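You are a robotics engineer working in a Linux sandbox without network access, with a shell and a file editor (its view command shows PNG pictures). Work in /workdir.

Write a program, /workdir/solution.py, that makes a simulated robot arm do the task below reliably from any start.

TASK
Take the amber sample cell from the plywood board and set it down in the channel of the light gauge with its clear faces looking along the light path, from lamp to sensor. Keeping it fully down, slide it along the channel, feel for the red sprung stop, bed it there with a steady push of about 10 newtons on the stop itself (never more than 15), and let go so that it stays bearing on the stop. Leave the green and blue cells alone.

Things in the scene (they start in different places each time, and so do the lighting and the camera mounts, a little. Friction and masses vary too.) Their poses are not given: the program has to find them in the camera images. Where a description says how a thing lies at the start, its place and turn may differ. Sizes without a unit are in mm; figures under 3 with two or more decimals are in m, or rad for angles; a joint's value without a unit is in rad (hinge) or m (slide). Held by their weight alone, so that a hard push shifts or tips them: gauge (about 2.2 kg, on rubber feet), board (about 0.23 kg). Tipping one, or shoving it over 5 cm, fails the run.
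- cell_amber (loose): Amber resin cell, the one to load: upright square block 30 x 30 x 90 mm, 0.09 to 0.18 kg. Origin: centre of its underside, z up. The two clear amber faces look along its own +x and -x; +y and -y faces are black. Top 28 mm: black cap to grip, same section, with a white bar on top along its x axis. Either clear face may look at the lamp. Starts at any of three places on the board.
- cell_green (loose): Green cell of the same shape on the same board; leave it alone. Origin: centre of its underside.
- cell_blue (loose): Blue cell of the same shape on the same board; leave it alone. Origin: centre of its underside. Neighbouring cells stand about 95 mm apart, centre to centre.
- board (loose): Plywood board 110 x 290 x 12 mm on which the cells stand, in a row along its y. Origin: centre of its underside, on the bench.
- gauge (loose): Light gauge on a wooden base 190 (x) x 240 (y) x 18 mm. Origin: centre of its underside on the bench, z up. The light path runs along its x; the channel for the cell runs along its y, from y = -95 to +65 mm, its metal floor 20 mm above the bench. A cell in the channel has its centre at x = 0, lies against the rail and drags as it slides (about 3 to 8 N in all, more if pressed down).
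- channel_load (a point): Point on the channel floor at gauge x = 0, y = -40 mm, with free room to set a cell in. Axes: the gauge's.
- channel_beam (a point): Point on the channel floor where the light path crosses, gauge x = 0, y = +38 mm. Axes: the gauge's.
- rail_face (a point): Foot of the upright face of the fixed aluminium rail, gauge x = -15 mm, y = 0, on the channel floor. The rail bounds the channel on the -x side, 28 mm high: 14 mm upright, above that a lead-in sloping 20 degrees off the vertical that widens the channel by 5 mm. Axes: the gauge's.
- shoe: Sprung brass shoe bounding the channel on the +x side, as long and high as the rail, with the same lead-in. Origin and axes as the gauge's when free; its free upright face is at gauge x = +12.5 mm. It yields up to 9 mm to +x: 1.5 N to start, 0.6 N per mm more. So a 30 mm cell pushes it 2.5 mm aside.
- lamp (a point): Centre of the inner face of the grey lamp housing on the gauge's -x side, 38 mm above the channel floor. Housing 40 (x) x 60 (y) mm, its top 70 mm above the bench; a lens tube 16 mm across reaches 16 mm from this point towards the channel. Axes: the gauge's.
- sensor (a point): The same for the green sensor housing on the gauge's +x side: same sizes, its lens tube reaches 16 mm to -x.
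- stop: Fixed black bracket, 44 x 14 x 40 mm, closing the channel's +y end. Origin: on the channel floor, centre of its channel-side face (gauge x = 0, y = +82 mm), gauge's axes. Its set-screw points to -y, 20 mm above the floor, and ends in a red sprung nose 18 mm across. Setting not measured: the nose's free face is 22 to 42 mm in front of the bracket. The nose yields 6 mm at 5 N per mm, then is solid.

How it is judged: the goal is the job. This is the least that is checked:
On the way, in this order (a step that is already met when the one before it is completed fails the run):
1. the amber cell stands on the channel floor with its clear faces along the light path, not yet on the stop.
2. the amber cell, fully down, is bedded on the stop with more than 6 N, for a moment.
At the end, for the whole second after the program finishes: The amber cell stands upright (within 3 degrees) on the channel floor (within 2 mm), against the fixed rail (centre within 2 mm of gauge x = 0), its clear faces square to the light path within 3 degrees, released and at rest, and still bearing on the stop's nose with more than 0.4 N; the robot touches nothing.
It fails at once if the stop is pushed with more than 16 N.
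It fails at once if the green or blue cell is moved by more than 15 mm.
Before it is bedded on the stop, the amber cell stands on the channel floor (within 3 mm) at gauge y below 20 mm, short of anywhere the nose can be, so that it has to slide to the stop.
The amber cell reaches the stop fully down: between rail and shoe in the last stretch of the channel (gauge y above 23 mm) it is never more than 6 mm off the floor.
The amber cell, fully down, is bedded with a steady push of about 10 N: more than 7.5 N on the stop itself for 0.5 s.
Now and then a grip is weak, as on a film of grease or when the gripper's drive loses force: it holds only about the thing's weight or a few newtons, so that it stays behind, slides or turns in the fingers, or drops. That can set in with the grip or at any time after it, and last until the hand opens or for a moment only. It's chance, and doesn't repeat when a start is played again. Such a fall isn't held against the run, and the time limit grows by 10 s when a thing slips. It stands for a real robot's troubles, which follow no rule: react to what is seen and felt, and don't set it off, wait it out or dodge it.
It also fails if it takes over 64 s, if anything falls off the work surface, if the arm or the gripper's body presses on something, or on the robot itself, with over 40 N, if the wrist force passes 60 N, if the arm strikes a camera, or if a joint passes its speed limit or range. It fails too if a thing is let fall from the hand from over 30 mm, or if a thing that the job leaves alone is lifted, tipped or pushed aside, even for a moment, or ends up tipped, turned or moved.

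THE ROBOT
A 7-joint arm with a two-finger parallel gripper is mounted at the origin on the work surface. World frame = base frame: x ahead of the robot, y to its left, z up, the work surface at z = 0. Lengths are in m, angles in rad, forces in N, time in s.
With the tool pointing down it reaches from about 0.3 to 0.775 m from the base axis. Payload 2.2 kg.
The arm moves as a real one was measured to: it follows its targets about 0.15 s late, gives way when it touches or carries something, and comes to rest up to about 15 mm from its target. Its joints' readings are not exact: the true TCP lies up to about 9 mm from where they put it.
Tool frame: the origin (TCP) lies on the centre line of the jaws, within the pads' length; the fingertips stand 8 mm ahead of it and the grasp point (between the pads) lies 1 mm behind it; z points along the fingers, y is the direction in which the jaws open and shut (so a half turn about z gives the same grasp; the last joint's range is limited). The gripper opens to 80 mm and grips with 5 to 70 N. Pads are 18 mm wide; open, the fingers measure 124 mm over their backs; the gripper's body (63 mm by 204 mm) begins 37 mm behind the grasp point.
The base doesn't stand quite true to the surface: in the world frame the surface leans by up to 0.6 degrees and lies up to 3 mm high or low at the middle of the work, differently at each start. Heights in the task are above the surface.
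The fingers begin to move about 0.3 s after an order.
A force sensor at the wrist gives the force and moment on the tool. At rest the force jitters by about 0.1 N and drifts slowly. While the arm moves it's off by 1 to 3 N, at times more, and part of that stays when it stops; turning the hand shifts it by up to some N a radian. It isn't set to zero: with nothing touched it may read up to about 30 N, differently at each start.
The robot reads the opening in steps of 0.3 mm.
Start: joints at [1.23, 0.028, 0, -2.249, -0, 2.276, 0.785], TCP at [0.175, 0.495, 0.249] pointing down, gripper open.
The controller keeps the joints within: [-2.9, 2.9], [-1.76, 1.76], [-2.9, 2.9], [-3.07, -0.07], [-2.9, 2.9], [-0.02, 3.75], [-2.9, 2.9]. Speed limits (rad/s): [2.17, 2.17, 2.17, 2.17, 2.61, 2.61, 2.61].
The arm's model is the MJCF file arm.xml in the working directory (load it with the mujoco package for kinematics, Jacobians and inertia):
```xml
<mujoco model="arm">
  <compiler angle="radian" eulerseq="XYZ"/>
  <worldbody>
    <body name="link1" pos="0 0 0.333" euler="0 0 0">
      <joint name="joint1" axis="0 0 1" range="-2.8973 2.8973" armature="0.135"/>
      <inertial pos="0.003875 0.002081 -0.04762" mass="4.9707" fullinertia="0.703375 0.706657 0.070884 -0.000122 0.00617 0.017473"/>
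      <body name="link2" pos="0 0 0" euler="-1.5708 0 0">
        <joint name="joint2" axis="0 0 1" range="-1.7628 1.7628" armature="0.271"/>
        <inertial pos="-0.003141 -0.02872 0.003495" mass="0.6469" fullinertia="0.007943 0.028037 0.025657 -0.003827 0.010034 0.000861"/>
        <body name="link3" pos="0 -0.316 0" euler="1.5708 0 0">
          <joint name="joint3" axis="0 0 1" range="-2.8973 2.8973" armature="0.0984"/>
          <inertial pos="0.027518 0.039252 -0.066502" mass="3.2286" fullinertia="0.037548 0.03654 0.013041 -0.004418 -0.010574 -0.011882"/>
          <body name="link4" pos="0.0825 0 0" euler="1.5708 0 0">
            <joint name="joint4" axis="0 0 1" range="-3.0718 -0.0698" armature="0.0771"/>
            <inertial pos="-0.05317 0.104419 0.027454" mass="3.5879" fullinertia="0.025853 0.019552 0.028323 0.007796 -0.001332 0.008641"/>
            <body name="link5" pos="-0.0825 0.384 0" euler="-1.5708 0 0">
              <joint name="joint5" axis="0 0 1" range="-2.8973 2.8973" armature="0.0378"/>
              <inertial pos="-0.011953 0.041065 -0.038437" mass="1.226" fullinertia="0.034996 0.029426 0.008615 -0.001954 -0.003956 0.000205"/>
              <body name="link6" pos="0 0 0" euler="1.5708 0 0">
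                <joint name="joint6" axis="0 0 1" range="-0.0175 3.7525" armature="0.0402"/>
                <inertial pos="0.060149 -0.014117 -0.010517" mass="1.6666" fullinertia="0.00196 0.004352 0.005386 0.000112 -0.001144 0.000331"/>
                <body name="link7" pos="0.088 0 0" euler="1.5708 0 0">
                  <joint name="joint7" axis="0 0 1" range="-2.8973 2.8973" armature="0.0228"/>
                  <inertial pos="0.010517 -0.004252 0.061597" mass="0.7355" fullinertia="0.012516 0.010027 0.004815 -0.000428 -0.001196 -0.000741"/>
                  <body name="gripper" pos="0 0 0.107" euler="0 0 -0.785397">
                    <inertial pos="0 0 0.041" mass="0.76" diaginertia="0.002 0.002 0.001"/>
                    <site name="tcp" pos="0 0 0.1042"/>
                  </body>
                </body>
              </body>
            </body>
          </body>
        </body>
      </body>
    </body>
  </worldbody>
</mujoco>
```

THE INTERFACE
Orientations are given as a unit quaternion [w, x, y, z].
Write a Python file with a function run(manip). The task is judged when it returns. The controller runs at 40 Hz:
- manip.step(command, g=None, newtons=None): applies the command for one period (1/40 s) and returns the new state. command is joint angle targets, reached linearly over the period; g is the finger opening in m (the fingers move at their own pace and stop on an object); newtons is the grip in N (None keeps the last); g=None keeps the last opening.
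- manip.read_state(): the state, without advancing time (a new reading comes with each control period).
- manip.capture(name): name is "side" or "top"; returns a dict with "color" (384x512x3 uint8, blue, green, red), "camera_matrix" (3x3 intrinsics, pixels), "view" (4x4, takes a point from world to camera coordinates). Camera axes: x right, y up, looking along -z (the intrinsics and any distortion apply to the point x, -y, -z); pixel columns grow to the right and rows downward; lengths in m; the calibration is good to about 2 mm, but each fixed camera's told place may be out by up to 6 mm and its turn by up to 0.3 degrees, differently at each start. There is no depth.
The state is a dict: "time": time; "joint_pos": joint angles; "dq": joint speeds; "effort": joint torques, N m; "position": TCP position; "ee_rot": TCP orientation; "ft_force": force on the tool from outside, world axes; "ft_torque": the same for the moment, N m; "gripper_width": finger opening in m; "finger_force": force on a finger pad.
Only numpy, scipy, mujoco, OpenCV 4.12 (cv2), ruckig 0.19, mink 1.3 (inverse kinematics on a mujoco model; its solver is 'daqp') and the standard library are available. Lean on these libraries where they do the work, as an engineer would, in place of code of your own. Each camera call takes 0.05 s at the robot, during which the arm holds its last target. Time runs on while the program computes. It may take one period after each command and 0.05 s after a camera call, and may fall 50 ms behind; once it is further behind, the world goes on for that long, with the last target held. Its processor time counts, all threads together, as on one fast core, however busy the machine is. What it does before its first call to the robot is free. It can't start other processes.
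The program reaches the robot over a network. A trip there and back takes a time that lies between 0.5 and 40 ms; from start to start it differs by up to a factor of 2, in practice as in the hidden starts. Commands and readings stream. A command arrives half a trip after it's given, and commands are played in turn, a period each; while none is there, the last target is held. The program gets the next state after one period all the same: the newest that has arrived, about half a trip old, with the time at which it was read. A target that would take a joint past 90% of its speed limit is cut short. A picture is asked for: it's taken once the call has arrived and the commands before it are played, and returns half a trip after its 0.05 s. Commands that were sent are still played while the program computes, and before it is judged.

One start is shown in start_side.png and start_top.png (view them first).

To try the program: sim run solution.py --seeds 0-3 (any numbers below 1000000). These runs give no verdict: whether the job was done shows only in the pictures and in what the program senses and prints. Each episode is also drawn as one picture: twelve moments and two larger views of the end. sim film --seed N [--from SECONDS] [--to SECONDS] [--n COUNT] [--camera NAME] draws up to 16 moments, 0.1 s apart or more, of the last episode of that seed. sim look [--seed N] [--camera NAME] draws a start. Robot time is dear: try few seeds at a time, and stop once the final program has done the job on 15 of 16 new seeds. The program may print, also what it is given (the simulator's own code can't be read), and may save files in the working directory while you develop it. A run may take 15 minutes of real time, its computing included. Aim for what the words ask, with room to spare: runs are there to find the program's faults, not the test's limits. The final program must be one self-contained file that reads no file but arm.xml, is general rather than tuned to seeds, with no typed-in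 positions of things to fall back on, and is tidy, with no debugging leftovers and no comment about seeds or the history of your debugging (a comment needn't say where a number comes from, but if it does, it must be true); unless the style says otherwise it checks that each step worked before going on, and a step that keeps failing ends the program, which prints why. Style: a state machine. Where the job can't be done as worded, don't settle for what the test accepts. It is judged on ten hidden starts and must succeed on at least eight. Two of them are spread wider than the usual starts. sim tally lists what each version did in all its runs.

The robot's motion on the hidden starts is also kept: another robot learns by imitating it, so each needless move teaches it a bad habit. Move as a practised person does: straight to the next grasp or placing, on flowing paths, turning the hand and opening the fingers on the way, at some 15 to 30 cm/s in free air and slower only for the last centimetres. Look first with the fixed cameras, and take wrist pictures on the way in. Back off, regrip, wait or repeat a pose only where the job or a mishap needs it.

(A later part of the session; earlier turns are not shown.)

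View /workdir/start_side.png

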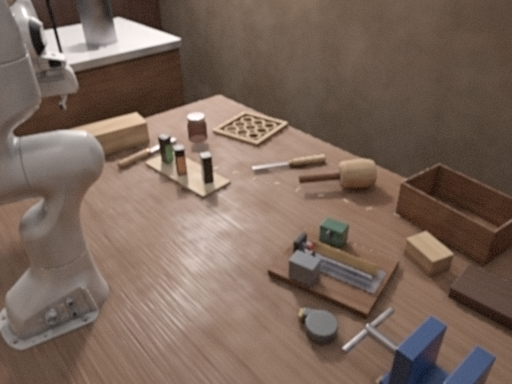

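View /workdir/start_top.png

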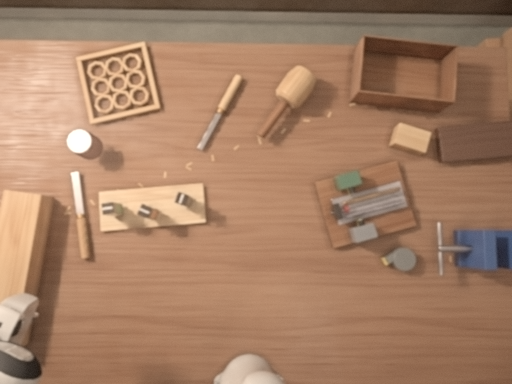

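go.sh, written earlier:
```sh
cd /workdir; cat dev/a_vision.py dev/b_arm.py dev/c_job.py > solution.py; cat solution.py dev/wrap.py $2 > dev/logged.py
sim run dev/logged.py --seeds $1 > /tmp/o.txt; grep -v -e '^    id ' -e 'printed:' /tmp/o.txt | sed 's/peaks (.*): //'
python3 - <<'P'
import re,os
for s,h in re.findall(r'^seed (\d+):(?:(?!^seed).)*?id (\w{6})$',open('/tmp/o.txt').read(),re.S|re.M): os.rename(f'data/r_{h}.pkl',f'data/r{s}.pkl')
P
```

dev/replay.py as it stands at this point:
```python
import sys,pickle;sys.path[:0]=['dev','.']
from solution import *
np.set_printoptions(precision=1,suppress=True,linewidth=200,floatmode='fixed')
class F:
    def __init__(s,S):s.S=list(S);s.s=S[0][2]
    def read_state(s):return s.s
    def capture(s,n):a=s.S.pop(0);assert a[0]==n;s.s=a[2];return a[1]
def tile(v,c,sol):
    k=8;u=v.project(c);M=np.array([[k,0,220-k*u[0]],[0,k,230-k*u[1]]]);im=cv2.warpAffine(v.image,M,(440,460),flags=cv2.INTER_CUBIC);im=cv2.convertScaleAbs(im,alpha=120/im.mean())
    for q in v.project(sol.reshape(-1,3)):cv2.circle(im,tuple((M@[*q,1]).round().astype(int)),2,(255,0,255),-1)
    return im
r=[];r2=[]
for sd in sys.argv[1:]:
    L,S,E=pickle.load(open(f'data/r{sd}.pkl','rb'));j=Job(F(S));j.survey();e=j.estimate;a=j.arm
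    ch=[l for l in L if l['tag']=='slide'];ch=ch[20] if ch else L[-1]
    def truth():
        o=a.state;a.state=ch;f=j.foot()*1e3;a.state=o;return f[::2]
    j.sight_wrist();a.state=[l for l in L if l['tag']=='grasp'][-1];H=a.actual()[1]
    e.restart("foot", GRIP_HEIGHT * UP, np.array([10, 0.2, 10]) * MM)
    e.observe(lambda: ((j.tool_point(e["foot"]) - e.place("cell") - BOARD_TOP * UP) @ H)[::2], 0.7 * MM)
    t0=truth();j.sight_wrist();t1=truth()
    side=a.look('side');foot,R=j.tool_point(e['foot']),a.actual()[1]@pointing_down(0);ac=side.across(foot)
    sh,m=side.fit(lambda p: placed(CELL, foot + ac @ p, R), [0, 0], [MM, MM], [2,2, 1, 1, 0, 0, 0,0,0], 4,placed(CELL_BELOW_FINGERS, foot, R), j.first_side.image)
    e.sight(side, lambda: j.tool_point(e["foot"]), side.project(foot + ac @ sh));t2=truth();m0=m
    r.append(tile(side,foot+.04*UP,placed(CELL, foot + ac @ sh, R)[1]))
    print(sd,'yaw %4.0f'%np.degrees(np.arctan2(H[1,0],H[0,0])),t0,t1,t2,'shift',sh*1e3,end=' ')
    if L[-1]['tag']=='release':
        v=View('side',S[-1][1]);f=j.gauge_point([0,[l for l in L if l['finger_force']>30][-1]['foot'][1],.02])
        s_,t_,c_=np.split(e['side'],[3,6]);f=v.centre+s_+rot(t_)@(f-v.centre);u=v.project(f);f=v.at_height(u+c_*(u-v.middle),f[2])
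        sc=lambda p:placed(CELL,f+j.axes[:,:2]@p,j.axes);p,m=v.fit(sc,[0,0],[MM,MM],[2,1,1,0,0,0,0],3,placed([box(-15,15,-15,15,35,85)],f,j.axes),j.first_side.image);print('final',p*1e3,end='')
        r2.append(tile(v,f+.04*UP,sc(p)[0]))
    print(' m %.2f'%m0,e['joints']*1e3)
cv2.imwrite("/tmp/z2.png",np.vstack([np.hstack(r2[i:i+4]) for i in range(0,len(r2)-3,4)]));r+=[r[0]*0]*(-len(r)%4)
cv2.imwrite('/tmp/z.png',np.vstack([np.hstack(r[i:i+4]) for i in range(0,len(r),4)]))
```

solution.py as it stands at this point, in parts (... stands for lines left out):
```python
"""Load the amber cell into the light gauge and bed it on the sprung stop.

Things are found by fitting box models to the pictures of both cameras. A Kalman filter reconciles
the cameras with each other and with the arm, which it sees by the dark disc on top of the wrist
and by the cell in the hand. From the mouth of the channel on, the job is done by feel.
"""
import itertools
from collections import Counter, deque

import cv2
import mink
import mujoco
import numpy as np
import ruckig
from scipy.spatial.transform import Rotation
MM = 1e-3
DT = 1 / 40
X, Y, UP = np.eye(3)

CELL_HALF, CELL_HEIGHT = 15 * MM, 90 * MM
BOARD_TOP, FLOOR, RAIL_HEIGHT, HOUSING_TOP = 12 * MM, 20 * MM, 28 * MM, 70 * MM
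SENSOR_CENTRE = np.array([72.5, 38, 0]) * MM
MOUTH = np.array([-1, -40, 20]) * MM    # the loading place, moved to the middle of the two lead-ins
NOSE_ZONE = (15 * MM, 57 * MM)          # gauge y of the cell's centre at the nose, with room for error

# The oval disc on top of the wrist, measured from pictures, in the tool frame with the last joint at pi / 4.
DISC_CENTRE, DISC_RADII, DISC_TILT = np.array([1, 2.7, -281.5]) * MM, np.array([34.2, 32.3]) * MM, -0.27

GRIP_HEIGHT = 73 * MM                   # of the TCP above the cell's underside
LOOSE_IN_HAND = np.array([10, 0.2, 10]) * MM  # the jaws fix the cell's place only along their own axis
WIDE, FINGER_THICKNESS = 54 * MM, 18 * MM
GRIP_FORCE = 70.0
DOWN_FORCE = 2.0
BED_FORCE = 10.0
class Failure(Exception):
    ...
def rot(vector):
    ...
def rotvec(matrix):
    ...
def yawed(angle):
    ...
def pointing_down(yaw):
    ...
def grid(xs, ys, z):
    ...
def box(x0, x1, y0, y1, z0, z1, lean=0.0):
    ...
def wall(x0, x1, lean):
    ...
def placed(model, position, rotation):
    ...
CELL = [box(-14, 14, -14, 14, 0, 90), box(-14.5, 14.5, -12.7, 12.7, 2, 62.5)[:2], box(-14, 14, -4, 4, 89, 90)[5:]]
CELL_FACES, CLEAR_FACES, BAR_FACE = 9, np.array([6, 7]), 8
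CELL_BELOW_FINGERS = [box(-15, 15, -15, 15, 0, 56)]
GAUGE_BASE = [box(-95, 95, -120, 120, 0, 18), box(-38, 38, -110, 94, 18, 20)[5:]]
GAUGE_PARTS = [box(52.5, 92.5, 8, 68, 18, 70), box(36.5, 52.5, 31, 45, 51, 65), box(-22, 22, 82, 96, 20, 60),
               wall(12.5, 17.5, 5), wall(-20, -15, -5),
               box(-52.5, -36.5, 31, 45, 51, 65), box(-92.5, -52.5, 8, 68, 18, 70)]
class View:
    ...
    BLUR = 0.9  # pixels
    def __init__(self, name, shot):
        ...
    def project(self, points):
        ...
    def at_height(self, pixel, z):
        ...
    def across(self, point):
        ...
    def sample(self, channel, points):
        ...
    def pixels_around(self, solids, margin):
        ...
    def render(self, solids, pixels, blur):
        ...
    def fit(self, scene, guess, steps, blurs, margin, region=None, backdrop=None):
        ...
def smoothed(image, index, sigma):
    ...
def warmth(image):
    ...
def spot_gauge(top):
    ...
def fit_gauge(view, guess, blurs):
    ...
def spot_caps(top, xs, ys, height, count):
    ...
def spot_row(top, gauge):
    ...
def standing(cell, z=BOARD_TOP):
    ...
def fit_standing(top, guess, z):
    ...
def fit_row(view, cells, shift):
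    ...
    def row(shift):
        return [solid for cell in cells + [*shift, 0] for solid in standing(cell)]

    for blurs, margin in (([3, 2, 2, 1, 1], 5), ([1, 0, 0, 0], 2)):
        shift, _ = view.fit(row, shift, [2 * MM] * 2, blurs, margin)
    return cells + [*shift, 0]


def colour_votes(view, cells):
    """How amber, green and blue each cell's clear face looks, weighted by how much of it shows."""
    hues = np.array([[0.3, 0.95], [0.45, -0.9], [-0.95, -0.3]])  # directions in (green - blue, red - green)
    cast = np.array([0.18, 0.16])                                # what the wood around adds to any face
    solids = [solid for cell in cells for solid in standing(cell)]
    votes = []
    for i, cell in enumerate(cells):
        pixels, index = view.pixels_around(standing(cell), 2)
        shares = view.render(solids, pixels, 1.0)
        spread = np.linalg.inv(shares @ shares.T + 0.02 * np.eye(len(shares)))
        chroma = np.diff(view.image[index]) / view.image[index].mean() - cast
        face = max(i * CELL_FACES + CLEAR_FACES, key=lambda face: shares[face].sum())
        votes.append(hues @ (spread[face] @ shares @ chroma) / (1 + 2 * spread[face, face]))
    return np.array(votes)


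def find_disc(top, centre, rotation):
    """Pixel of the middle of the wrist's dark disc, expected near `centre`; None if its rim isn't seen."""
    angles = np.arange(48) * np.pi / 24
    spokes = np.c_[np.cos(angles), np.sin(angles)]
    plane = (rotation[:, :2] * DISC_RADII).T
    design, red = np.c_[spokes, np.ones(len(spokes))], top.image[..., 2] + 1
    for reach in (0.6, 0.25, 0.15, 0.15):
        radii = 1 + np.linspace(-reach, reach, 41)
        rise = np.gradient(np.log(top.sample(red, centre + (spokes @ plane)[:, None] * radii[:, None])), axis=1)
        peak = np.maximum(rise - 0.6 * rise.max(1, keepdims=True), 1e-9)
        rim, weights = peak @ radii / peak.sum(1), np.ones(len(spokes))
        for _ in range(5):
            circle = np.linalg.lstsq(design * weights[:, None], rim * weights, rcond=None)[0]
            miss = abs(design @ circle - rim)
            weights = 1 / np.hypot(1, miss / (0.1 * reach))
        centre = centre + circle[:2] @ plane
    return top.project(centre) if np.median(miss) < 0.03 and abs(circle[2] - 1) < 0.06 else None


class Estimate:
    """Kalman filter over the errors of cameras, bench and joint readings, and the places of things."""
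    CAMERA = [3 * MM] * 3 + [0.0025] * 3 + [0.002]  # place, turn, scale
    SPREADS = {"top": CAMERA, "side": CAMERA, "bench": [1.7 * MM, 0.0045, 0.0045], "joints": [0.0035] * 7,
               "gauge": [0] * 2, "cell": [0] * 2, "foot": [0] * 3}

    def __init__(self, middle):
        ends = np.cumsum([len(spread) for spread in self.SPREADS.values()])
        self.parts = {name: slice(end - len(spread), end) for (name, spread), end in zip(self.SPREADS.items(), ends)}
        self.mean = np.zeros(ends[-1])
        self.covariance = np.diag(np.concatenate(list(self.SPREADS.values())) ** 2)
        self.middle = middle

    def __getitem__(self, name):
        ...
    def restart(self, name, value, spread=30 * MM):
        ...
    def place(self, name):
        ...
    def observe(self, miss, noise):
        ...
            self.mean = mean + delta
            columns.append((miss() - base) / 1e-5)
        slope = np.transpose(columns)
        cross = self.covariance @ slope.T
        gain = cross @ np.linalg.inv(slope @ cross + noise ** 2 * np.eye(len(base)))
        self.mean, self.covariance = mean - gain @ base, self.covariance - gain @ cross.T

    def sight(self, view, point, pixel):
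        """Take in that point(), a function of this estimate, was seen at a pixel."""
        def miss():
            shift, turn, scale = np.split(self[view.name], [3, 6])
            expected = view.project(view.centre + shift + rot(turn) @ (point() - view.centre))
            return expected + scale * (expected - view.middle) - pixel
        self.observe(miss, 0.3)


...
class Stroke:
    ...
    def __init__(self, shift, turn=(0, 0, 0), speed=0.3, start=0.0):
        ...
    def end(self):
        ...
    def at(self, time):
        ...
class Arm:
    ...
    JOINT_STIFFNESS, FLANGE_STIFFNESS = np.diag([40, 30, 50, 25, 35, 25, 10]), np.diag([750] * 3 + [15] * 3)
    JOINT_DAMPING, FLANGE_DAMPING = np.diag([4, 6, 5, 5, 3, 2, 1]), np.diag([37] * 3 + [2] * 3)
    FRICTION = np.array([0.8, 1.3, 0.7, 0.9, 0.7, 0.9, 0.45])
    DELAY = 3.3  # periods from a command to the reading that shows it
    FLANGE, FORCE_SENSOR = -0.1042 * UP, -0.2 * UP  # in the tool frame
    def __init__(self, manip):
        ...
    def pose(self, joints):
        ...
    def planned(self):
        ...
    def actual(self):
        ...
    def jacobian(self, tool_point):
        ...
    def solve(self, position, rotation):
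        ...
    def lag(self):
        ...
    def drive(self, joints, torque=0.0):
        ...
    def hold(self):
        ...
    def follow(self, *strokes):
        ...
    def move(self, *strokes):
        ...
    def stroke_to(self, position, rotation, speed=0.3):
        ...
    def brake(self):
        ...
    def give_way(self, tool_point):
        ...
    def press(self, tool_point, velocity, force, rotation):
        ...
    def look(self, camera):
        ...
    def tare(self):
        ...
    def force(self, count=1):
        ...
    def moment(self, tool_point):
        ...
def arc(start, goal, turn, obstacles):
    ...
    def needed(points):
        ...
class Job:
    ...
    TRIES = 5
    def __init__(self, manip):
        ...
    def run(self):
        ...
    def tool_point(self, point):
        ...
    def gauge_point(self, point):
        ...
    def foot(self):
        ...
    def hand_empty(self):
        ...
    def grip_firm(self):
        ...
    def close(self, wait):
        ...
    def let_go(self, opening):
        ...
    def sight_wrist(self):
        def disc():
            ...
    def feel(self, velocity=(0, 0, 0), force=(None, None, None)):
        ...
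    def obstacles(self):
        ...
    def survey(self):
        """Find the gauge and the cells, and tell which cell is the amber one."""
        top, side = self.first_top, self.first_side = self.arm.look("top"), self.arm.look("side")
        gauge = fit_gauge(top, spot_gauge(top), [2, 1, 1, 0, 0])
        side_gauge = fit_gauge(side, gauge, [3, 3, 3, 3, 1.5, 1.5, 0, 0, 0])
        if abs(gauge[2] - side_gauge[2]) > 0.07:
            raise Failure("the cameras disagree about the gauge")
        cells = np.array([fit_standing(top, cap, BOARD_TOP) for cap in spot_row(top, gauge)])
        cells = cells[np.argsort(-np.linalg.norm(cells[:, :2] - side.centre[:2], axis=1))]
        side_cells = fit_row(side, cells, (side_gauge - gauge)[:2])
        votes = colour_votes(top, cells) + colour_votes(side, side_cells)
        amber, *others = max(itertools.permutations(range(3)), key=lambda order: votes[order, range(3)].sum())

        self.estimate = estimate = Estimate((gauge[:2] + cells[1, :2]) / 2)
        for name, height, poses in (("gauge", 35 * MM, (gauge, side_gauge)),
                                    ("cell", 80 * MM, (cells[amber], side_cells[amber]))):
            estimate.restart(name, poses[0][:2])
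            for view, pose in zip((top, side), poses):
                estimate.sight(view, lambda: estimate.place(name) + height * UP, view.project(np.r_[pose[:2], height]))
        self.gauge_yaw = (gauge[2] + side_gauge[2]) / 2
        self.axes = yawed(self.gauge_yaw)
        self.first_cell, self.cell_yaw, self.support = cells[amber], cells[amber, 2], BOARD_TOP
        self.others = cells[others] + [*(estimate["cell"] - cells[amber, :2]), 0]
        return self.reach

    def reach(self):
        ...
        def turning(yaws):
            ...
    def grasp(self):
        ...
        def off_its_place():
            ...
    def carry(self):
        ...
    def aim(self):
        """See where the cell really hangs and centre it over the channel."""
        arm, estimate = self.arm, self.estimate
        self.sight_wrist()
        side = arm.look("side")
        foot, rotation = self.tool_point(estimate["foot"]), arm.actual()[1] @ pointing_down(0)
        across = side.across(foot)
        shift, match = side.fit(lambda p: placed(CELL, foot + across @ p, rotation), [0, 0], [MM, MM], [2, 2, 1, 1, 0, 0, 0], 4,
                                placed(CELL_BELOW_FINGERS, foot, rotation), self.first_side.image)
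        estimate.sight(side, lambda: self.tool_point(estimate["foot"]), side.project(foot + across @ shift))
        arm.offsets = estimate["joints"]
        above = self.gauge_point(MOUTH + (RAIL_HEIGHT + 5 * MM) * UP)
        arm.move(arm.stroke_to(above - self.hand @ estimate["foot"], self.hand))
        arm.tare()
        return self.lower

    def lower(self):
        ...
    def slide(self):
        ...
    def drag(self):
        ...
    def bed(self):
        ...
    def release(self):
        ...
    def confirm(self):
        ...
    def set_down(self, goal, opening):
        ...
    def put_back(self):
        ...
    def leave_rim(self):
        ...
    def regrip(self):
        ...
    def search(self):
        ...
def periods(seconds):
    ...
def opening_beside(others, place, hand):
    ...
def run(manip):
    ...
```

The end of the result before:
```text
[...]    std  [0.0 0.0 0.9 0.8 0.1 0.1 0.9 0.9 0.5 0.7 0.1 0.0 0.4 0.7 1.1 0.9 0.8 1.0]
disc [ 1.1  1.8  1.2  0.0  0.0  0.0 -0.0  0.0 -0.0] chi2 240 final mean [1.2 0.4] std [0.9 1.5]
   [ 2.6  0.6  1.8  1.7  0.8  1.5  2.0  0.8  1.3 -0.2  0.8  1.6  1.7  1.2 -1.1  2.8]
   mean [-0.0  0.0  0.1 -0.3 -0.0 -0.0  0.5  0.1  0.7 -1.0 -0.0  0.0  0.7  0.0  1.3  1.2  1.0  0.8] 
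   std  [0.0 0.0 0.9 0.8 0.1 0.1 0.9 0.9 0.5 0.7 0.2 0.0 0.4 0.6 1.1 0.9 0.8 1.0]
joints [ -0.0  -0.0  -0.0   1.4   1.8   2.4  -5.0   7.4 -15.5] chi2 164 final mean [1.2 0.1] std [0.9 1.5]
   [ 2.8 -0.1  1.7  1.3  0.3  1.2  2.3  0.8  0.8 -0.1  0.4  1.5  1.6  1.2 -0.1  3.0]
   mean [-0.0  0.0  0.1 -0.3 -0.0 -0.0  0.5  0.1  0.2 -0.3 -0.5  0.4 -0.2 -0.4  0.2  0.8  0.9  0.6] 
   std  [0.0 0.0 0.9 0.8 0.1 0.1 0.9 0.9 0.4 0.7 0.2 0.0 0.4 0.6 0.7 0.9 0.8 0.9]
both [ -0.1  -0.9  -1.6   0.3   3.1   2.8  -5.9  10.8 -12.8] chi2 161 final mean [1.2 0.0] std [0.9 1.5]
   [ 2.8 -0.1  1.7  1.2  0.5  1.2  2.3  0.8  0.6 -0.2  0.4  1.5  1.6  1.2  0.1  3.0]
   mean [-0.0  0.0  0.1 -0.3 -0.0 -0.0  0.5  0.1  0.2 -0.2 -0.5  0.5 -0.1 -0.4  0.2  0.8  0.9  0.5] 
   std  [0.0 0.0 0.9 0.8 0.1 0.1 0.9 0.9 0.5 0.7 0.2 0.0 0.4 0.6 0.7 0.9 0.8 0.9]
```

```bash
cd /workdir; python3 - <<'E'
s=open('dev/a_vision.py').read()
s=s.replace('''"joints": [0.0035] * 7,
               "gauge": [0] * 2, "cell": [0] * 2, "foot": [0] * 3}
''','''
               "joints": [0.0035] * 4 + [0.006] * 3, "gauge": [0] * 2, "cell": [0] * 2, "foot": [0] * 3}
    USUAL_JOINT_ERRORS = np.array([1, 2, 2, -5, 8, -13, 0]) * 1e-3  # this arm's, estimated from pictures of it
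''').replace("0.0045], \n","0.0045],\n")
s=s.replace('''        self.mean = np.zeros(ends[-1])
''','''        self.mean = np.zeros(ends[-1])
        self.mean[self.parts["joints"]] = self.USUAL_JOINT_ERRORS
''')
s=s.replace("MOUTH = np.array([-1, -40, 20]) * MM    # the loading place, moved to the middle of the two lead-ins","LOADING_PLACE = np.array([0, -40, 20]) * MM")
s=s.replace('''def colour_votes(''','''def fit_held(side, foot, rotation, backdrop):
    """Where the held cell's foot is, moved from `foot` square to the line of sight."""
    across = side.across(foot)
    for blurs, margin in (([3] * 4 + [2] * 4, 5), ([1] * 6 + [0] * 6, 4)):
        shift, _ = side.fit(lambda p: placed(CELL, foot + across @ p, rotation), [0, 0], [MM, MM], blurs, margin,
                            placed(CELL_BELOW_FINGERS, foot, rotation), backdrop.image)
        foot = foot + across @ shift
    return foot


def colour_votes(''')
open('dev/a_vision.py','w').write(s)
s=open('dev/c_job.py').read().replace("MOUTH","LOADING_PLACE")
a=s.index('        foot, rotation = self.tool_point(estimate["foot"]), arm.actual');b=s.index('        arm.offsets = estimate["joints"]\n        above')
s=s[:a]+'''        expected = self.tool_point(estimate["foot"])
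        seen = fit_held(side, expected, arm.actual()[1] @ pointing_down(0), self.first_side)
        if np.linalg.norm(side.project(seen) - estimate.corrected(side).project(expected)) > 3.5:
            print("The cell has shifted in the fingers.")
            estimate.restart("foot", estimate["foot"], LOOSE_IN_HAND)
        estimate.sight(side, lambda: self.tool_point(estimate["foot"]), side.project(seen))
'''+s[b:]
s=s.replace('''        self.gauge_yaw = (gauge''','''        self.arm.offsets = estimate["joints"]
        self.gauge_yaw = (gauge''')
open('dev/c_job.py','w').write(s)
s=open('dev/a_vision.py').read()
a=s.index("    def sight(")
s=s[:a]+'''    def corrected(self, view):
        """The view with its camera's errors taken out."""
        shift, turn, (scale,) = np.split(self[view.name], [3, 6])
        turn, fixed = rot(turn), copy.copy(view)
        fixed.centre = view.centre - shift @ turn
        fixed.matrix = view.matrix[:, :3] @ np.c_[turn, -turn @ fixed.centre]
        fixed.matrix[:2] += scale * (fixed.matrix[:2] - np.outer(view.middle, fixed.matrix[2]))
        return fixed

    def sight(self, view, point, pixel):
        """Take in that point(), a function of this estimate, was seen at a pixel."""
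        self.observe(lambda: self.corrected(view).project(point()) - pixel, 0.3)


'''
s=s.replace("import itertools","import copy\nimport itertools")
open('dev/a_vision.py','w').write(s)
E
cat dev/a_vision.py dev/b_arm.py dev/c_job.py > solution.py
sed -n '1,/def capture/p' dev/replay.py > dev/t7.py; cat >> dev/t7.py <<'E'
import time
for sd in range(16):
    L,S,E=pickle.load(open(f'data/r{sd}.pkl','rb'));j=Job(F(S));j.survey();e=j.estimate;a=j.arm;j.sight_wrist();t=time.process_time();j.sight_wrist();t1=time.process_time()
    side=a.look('side');foot,R=j.tool_point(.073*UP),a.actual()[1]@pointing_down(0);c=e.corrected(side);u=c.project(fit_held(c,foot,R,j.first_side));t2=time.process_time()
    print(sd,u-c.project(foot),np.array([np.linalg.norm(c.project(fit_held(c,foot+np.array(d)*MM,R,j.first_side))-u) for d in((0,0,8),(0,0,15),(0,0,22),(6,0,0),(-6,0,0),(0,7,0),(0,-7,0))]),'%.3f %.3f'%(t1-t,t2-t1))
E
OMP_NUM_THREADS=1 OPENBLAS_NUM_THREADS=1 python3 dev/t7.py
cat > dev/f_drop.py <<'E'
def _fault(m,tag,g,n):
    if not hasattr(m,'k'): m.k=0;m.at=np.random.default_rng(int(abs(m.S[0][1]['view'][0,3])*1e8)).integers(5,75)
    if tag=='carry' or m.k>m.at: m.k+=1
    return (0.033 if m.at<m.k<m.at+8 else g),n
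E
bash dev/go.sh 16-21 dev/f_drop.py | grep -v drawn; python3 - <<'E'
import pickle,cv2,numpy as np
T=[]
for sd in range(16,22):
    L,S,E=pickle.load(open(f'data/r{sd}.pkl','rb'));s=[a[1]['color'] for a in S if a[3]=='search']
    if s:T.append(np.vstack(s[:2]))
T+=[T[0]*0]*(6-len(T));cv2.imwrite('/tmp/z.png',np.vstack([np.hstack(T[:3]),np.hstack(T[3:])]))
E
```

View /tmp/z.png

```text
0 [ 1.6 -1.6] [0.0 0.1 0.1 0.0 0.0 0.0 0.0] 0.003 0.014
1 [-0.5 -3.4] [0.1 0.1 0.1 0.1 9.6 0.0 0.0] 0.003 0.014
2 [ 1.2 -2.7] [0.0 0.0 0.0 0.0 0.0 0.0 0.0] 0.003 0.014
3 [ 0.5 -3.3] [0.0 0.1 0.1 0.0 0.0 0.0 0.0] 0.003 0.014
4 [ 1.2 -1.4] [0.1 0.1 0.1 0.0 0.0 0.0 0.0] 0.003 0.013
5 [-0.4 -2.7] [0.0 0.0 0.0 0.0 0.0 0.1 0.0] 0.003 0.014
6 [ 1.1 -2.5] [0.0 0.1 0.1 0.0 0.0 0.0 0.0] 0.003 0.015
7 [ 1.8 -3.2] [0.1 0.1 0.1 0.1 0.0 0.0 0.0] 0.003 0.014
8 [ 0.4 -2.2] [0.0 0.0 0.1 0.0 0.0 0.0 0.0] 0.003 0.016
9 [ 0.8 -2.2] [0.0 0.1 0.1 0.0 0.0 0.0 0.0] 0.003 0.014
10 [ 2.1 -3.5] [0.0 0.0 0.0 0.0 0.0 0.0 0.0] 0.003 0.014
11 [ 2.0 -1.0] [0.6 0.5 0.5 0.2 0.6 0.6 0.8] 0.003 0.016
12 [-0.6 -1.7] [0.0 0.2 0.2 0.0 0.0 0.0 0.0] 0.003 0.013
13 [ 1.6 -2.5] [0.1 0.1 0.1 0.0 0.0 0.0 0.0] 0.003 0.013
14 [ 0.7 -1.3] [0.0 0.0 0.1 0.0 0.0 0.0 0.0] 0.003 0.014
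15 [ 1.1 -2.3] [0.0 0.0 0.1 0.0 0.0 0.0 0.0] 0.003 0.015
seed 16: ran (11.59 s, 0.28 s of it while the program computed)
  {'wrist_N': 2.75, 'joint_speed': 0.48}
    The grip gave way.
    Stopped: lost.
    reach@2.8 grasp@4.0 carry@6.6 search@10.1
seed 17: ran (11.24 s, 0.33 s of it while the program computed)
  {'wrist_N': 2.7, 'joint_speed': 0.56}
    The grip gave way.
    Stopped: lost.
    reach@2.7 grasp@4.0 carry@6.5 search@9.8
seed 18: ran (9.46 s, 0.28 s of it while the program computed)
  {'wrist_N': 3.32, 'joint_speed': 0.37}
    The grip gave way.
    Stopped: lost.
    reach@2.4 grasp@3.7 carry@5.3 search@8.0
seed 19: ran (9.95 s, 0.31 s of it while the program computed)
  {'wrist_N': 3.04, 'joint_speed': 0.39}
    The grip gave way.
    Stopped: lost.
    reach@2.9 grasp@4.2 carry@5.8 search@8.5
seed 20: ran (9.96 s, 0.28 s of it while the program computed)
  {'wrist_N': 3.04, 'joint_speed': 0.4}
    The grip gave way.
    Stopped: lost.
    reach@3.1 grasp@4.3 carry@5.7 search@8.5
seed 21: ran (11.29 s, 0.26 s of it while the program computed)
  {'wrist_N': 2.96, 'joint_speed': 0.43}
    The grip gave way.
    Stopped: lost.
    reach@2.5 grasp@3.8 carry@6.6 search@9.8
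6 run
```

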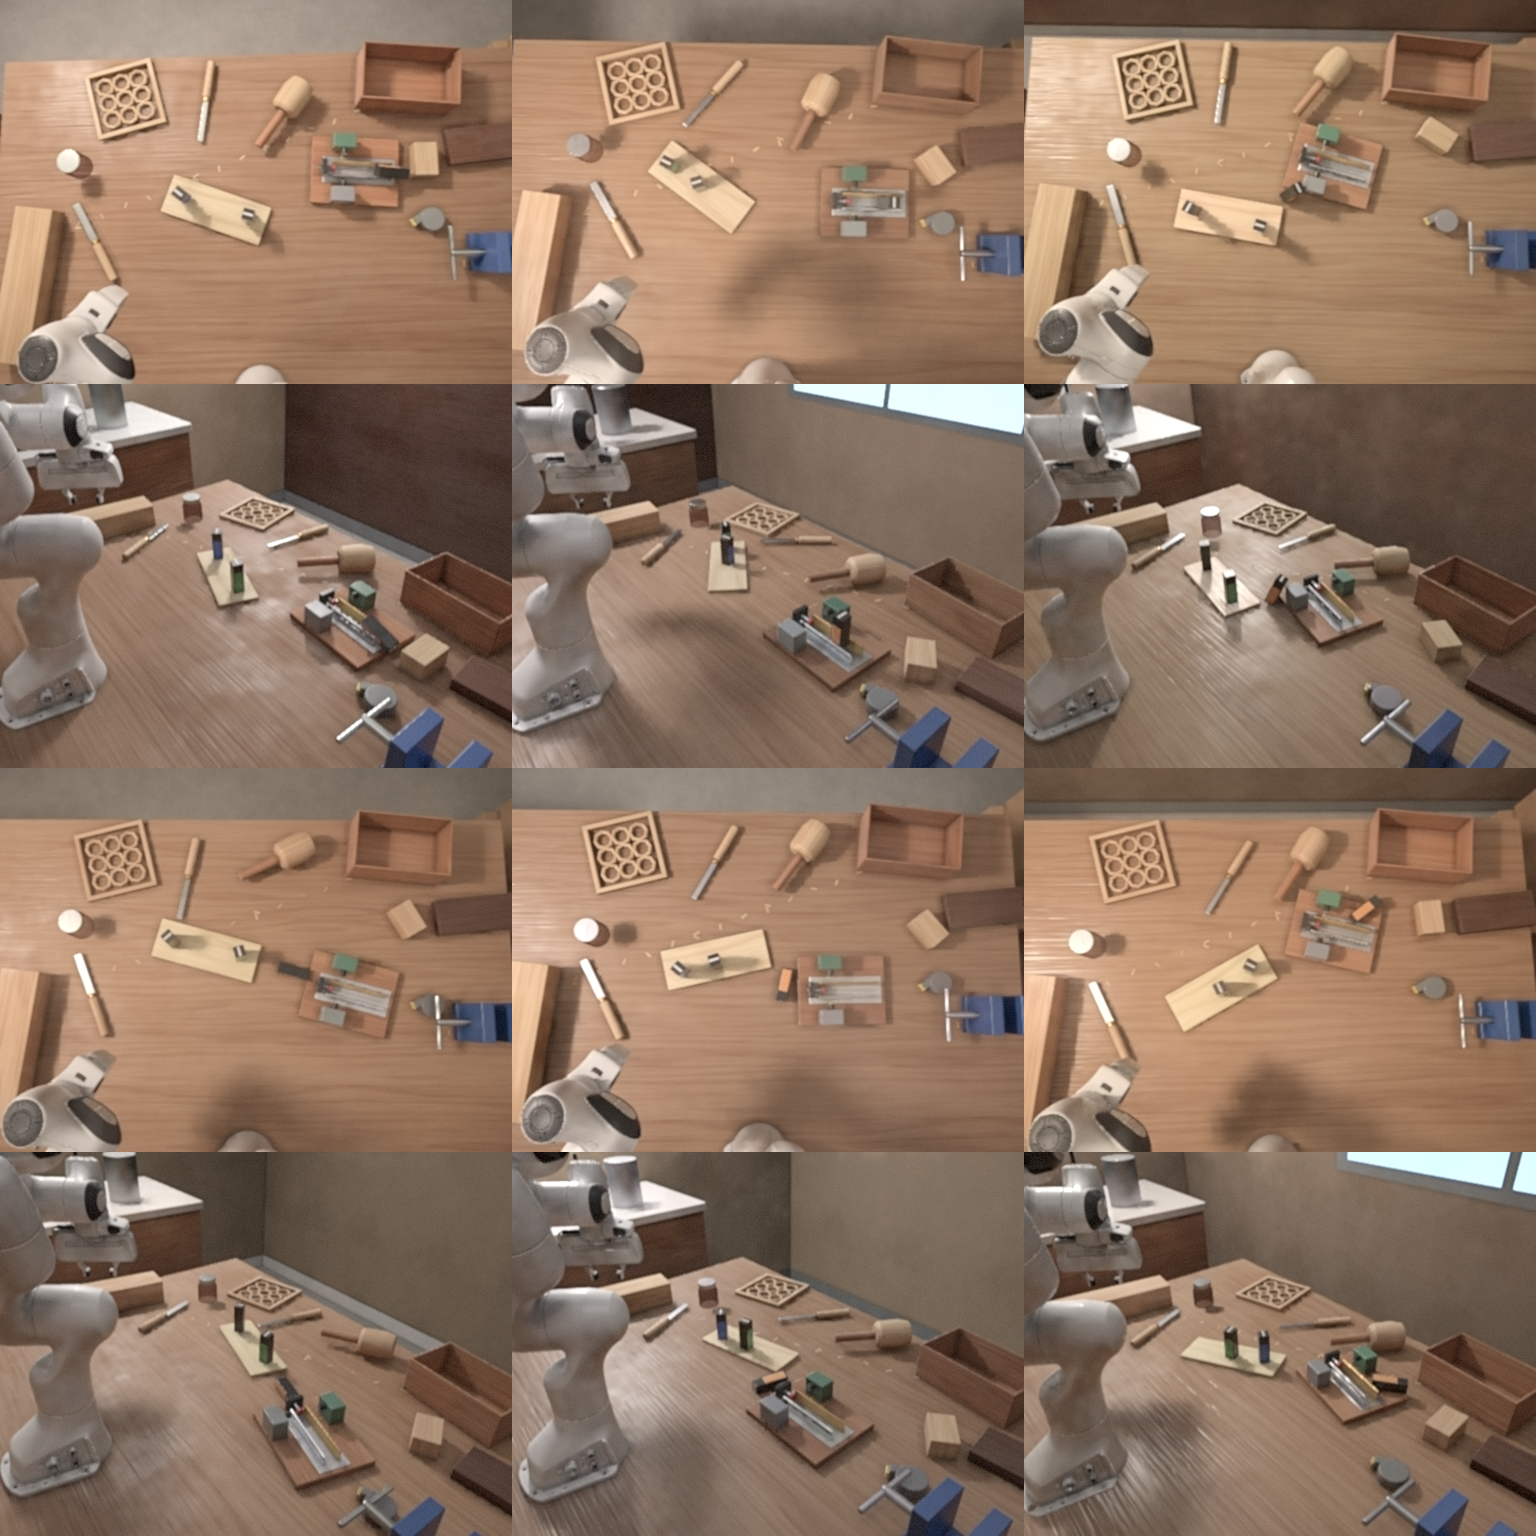

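```bash
cd /workdir; python3 - <<'E'
s=open('dev/a_vision.py').read()
s=s.replace('''class Estimate:''','''def cell_evidence(view, before, former):
    """Per pixel, how much it looks like a black, an amber and a white face that wasn't there before.

    `former` is the cell as it stood in the earlier picture, from which it is painted out.
    """
    mask = np.zeros(view.image.shape[:2], np.uint8)
    mask[view.pixels_around(former, 3)[1]] = 1
    old = cv2.inpaint(before.image.astype(np.uint8), mask, 3, cv2.INPAINT_TELEA).astype(np.float32)
    new, old = (cv2.GaussianBlur(image, (0, 0), 0.7) + 8 for image in (view.image, old))
    ratio = np.log(new / old)
    ratio -= np.median(ratio[::4, ::4], (0, 1))
    tinted, lighter = np.ptp(ratio, axis=2), ratio.mean(2)
    changed = np.clip(np.max([tinted / 0.15 - 0.4, -lighter / 0.3 - 1.2, lighter / 0.3 - 1.2], 0), 0, 1)
    amber = np.clip(warmth(new) / 0.08 - 1.4, 0, 1)
    white = np.clip(new[..., 0] / np.median(new[::4, ::4, 0]) - 0.6, 0, 1)
    return changed[..., None] * (0.4 + 0.6 * np.dstack([1 - amber, amber, 2 * white])) - 0.35


def cell_skin():
    """Points spread over the cell, from its middle, with their outward areas and materials (black, amber, white)."""
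    half, points, areas = np.array([CELL_HALF, CELL_HALF, CELL_HEIGHT / 2]), [], []
    for axis, sign in itertools.product(range(3), (-1, 1)):
        spans = [[sign * h] if i == axis else np.arange(3 * MM - h, h, 6 * MM) for i, h in enumerate(half)]
        face = list(itertools.product(*spans))
        points += face
        areas += [sign * np.eye(3)[axis] * (6 * MM) ** 2] * len(face)
    points, areas = np.array(points), np.array(areas)
    amber = (areas[:, 0] != 0) & (points[:, 2] < 17 * MM)
    white = (areas[:, 2] > 0) & (abs(points[:, 1]) < 4 * MM)
    return points, areas, amber + 2 * white


def find_lost_cell(views, evidence):
    """Foot and rotation of the cell, however it lies, by a cross-entropy search over both views' evidence."""
    points, areas, materials = cell_skin()

    def scores(middles, turns):
        """The area of each pose's outline that the evidence backs."""
        matrices, total = turns.as_matrix().transpose(0, 2, 1), 0
        for view, maps in zip(views, evidence):
            sight = view.centre - middles[0]
            shown = np.maximum(matrices @ sight @ areas.T / np.linalg.norm(sight), 0)
            found = view.sample(maps, middles[:, None] + points @ matrices)[:, range(len(points)), materials]
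            total = total + (shown * found).sum(1)
        return total

    def climb(middle, turn, spreads):
        for spread in spreads:
            tries = np.r_[np.zeros((1, 6)), random.normal(size=(60, 6))] * spread * np.repeat([1, 30], 3)
            found = scores(middle + tries[:, :3], Rotation.from_rotvec(tries[:, 3:]) * turn)
            step = tries[np.argsort(found)[-5:]].mean(0)
            middle, turn = middle + step[:3], Rotation.from_rotvec(step[3:]) * turn
        return found.max(), middle, turn

    random = np.random.default_rng(0)
    space = np.concatenate([grid(np.arange(0.3, 0.82, 8 * MM), np.arange(-0.55, 0.5, 8 * MM), z)
                            for z in np.arange(15, 90, 10) * MM])
    blobs = sum(view.sample(cv2.GaussianBlur(maps[..., :2].max(2), (0, 0), 4), space) for view, maps in zip(views, evidence))
    middle = space.reshape(-1, 3)[blobs.argmax()]
    turns = Rotation.random(600, random)
    starts = np.argsort(scores(np.tile(middle, (len(turns), 1)), turns))[-6:]
    _, middle, turn = max((climb(middle, turns[i], np.linspace(8, 2, 7) * MM) for i in starts), key=lambda r: r[0])
    alike = Rotation.from_euler("zx", [[0, 0], [90, 0], [0, 180], [90, 180]], degrees=True)
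    score, middle, turn = max((climb(middle, turn * swap, np.linspace(4, 0.5, 10) * MM) for swap in alike), key=lambda r: r[0])
    if score < 400 * MM ** 2:
        raise Failure("the amber cell is lost and can't be seen")
    return middle - turn.apply(CELL_HEIGHT / 2 * UP), turn.as_matrix()


class Estimate:''')
open('dev/a_vision.py','w').write(s)
s=open('dev/c_job.py').read()
s=s.replace('''        self.first_cell, self.cell_yaw, self.support = cells[amber], cells[amber, 2], BOARD_TOP
''','''        self.cell_yaw, self.support = cells[amber, 2], BOARD_TOP
        self.first_cell = placed(CELL, estimate.place("cell") + BOARD_TOP * UP, yawed(self.cell_yaw))
''')
open('dev/c_job.py','w').write(s)
E
cat dev/a_vision.py dev/b_arm.py dev/c_job.py > solution.py
sed -n '1,/return im/p' dev/replay.py | sed 's/k=8;/k=5;/; s/220-k/150-k/; s/230-k/150-k/; s/(440,460)/(300,300)/; s/    for q in v.project(sol.*/    for so,c in zip(sol,((255,0,255),(0,255,255),(255,255,0))):cv2.polylines(im,list((v.project(so)*k+M[:,2]).round().astype(np.int32)),True,c,1)/' > dev/t8.py; cat >> dev/t8.py <<'E'
import time
r=[]
for sd in sys.argv[1:]:
    L,S,E=pickle.load(open(f'data/r{sd}.pkl','rb'));j=Job(F(S));j.survey();e=j.estimate
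    V=[e.corrected(View(a[0],a[1])) for a in S if a[3]=='search'][:2];t=time.process_time()
    if not V:continue
    ev=[cell_evidence(v,b,j.first_cell) for v,b in zip(V,(j.first_top,j.first_side))];f,R=find_lost_cell(V,ev);print(sd,f*1e3,np.degrees(np.arccos(R[2])),time.process_time()-t)
    row=[tile(v,f+R[:,2]*.045,placed(CELL,f,R)) for v in V]
    for v,m in zip(V,ev):v.image=(m+.35)*100+20;row.append(tile(v,f+R[:,2]*.045,[]))
    r.append(np.hstack(row))
cv2.imwrite('/tmp/z.png',np.vstack(r))
E
OMP_NUM_THREADS=1 OPENBLAS_NUM_THREADS=1 python3 dev/t8.py 16 17 18 19 20 21
```

View /tmp/z.png

```text
16 [ 576.4 -326.7   73.3] [109.7 149.6 112.2] 0.239543458
Traceback (most recent call last):
  File "/workdir/dev/t8.py", line 18, in <module>
    ev=[cell_evidence(v,b,j.first_cell) for v,b in zip(V,(j.first_top,j.first_side))];f,R=find_lost_cell(V,ev);print(sd,f*1e3,np.degrees(np.arccos(R[2])),time.process_time()-t)
                                                                                          ~~~~~~~~~~~~~~^^^^^^
  File "/workdir/solution.py", line 386, in find_lost_cell
    raise Failure("the amber cell is lost and can't be seen")
solution.Failure: the amber cell is lost and can't be seen
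```

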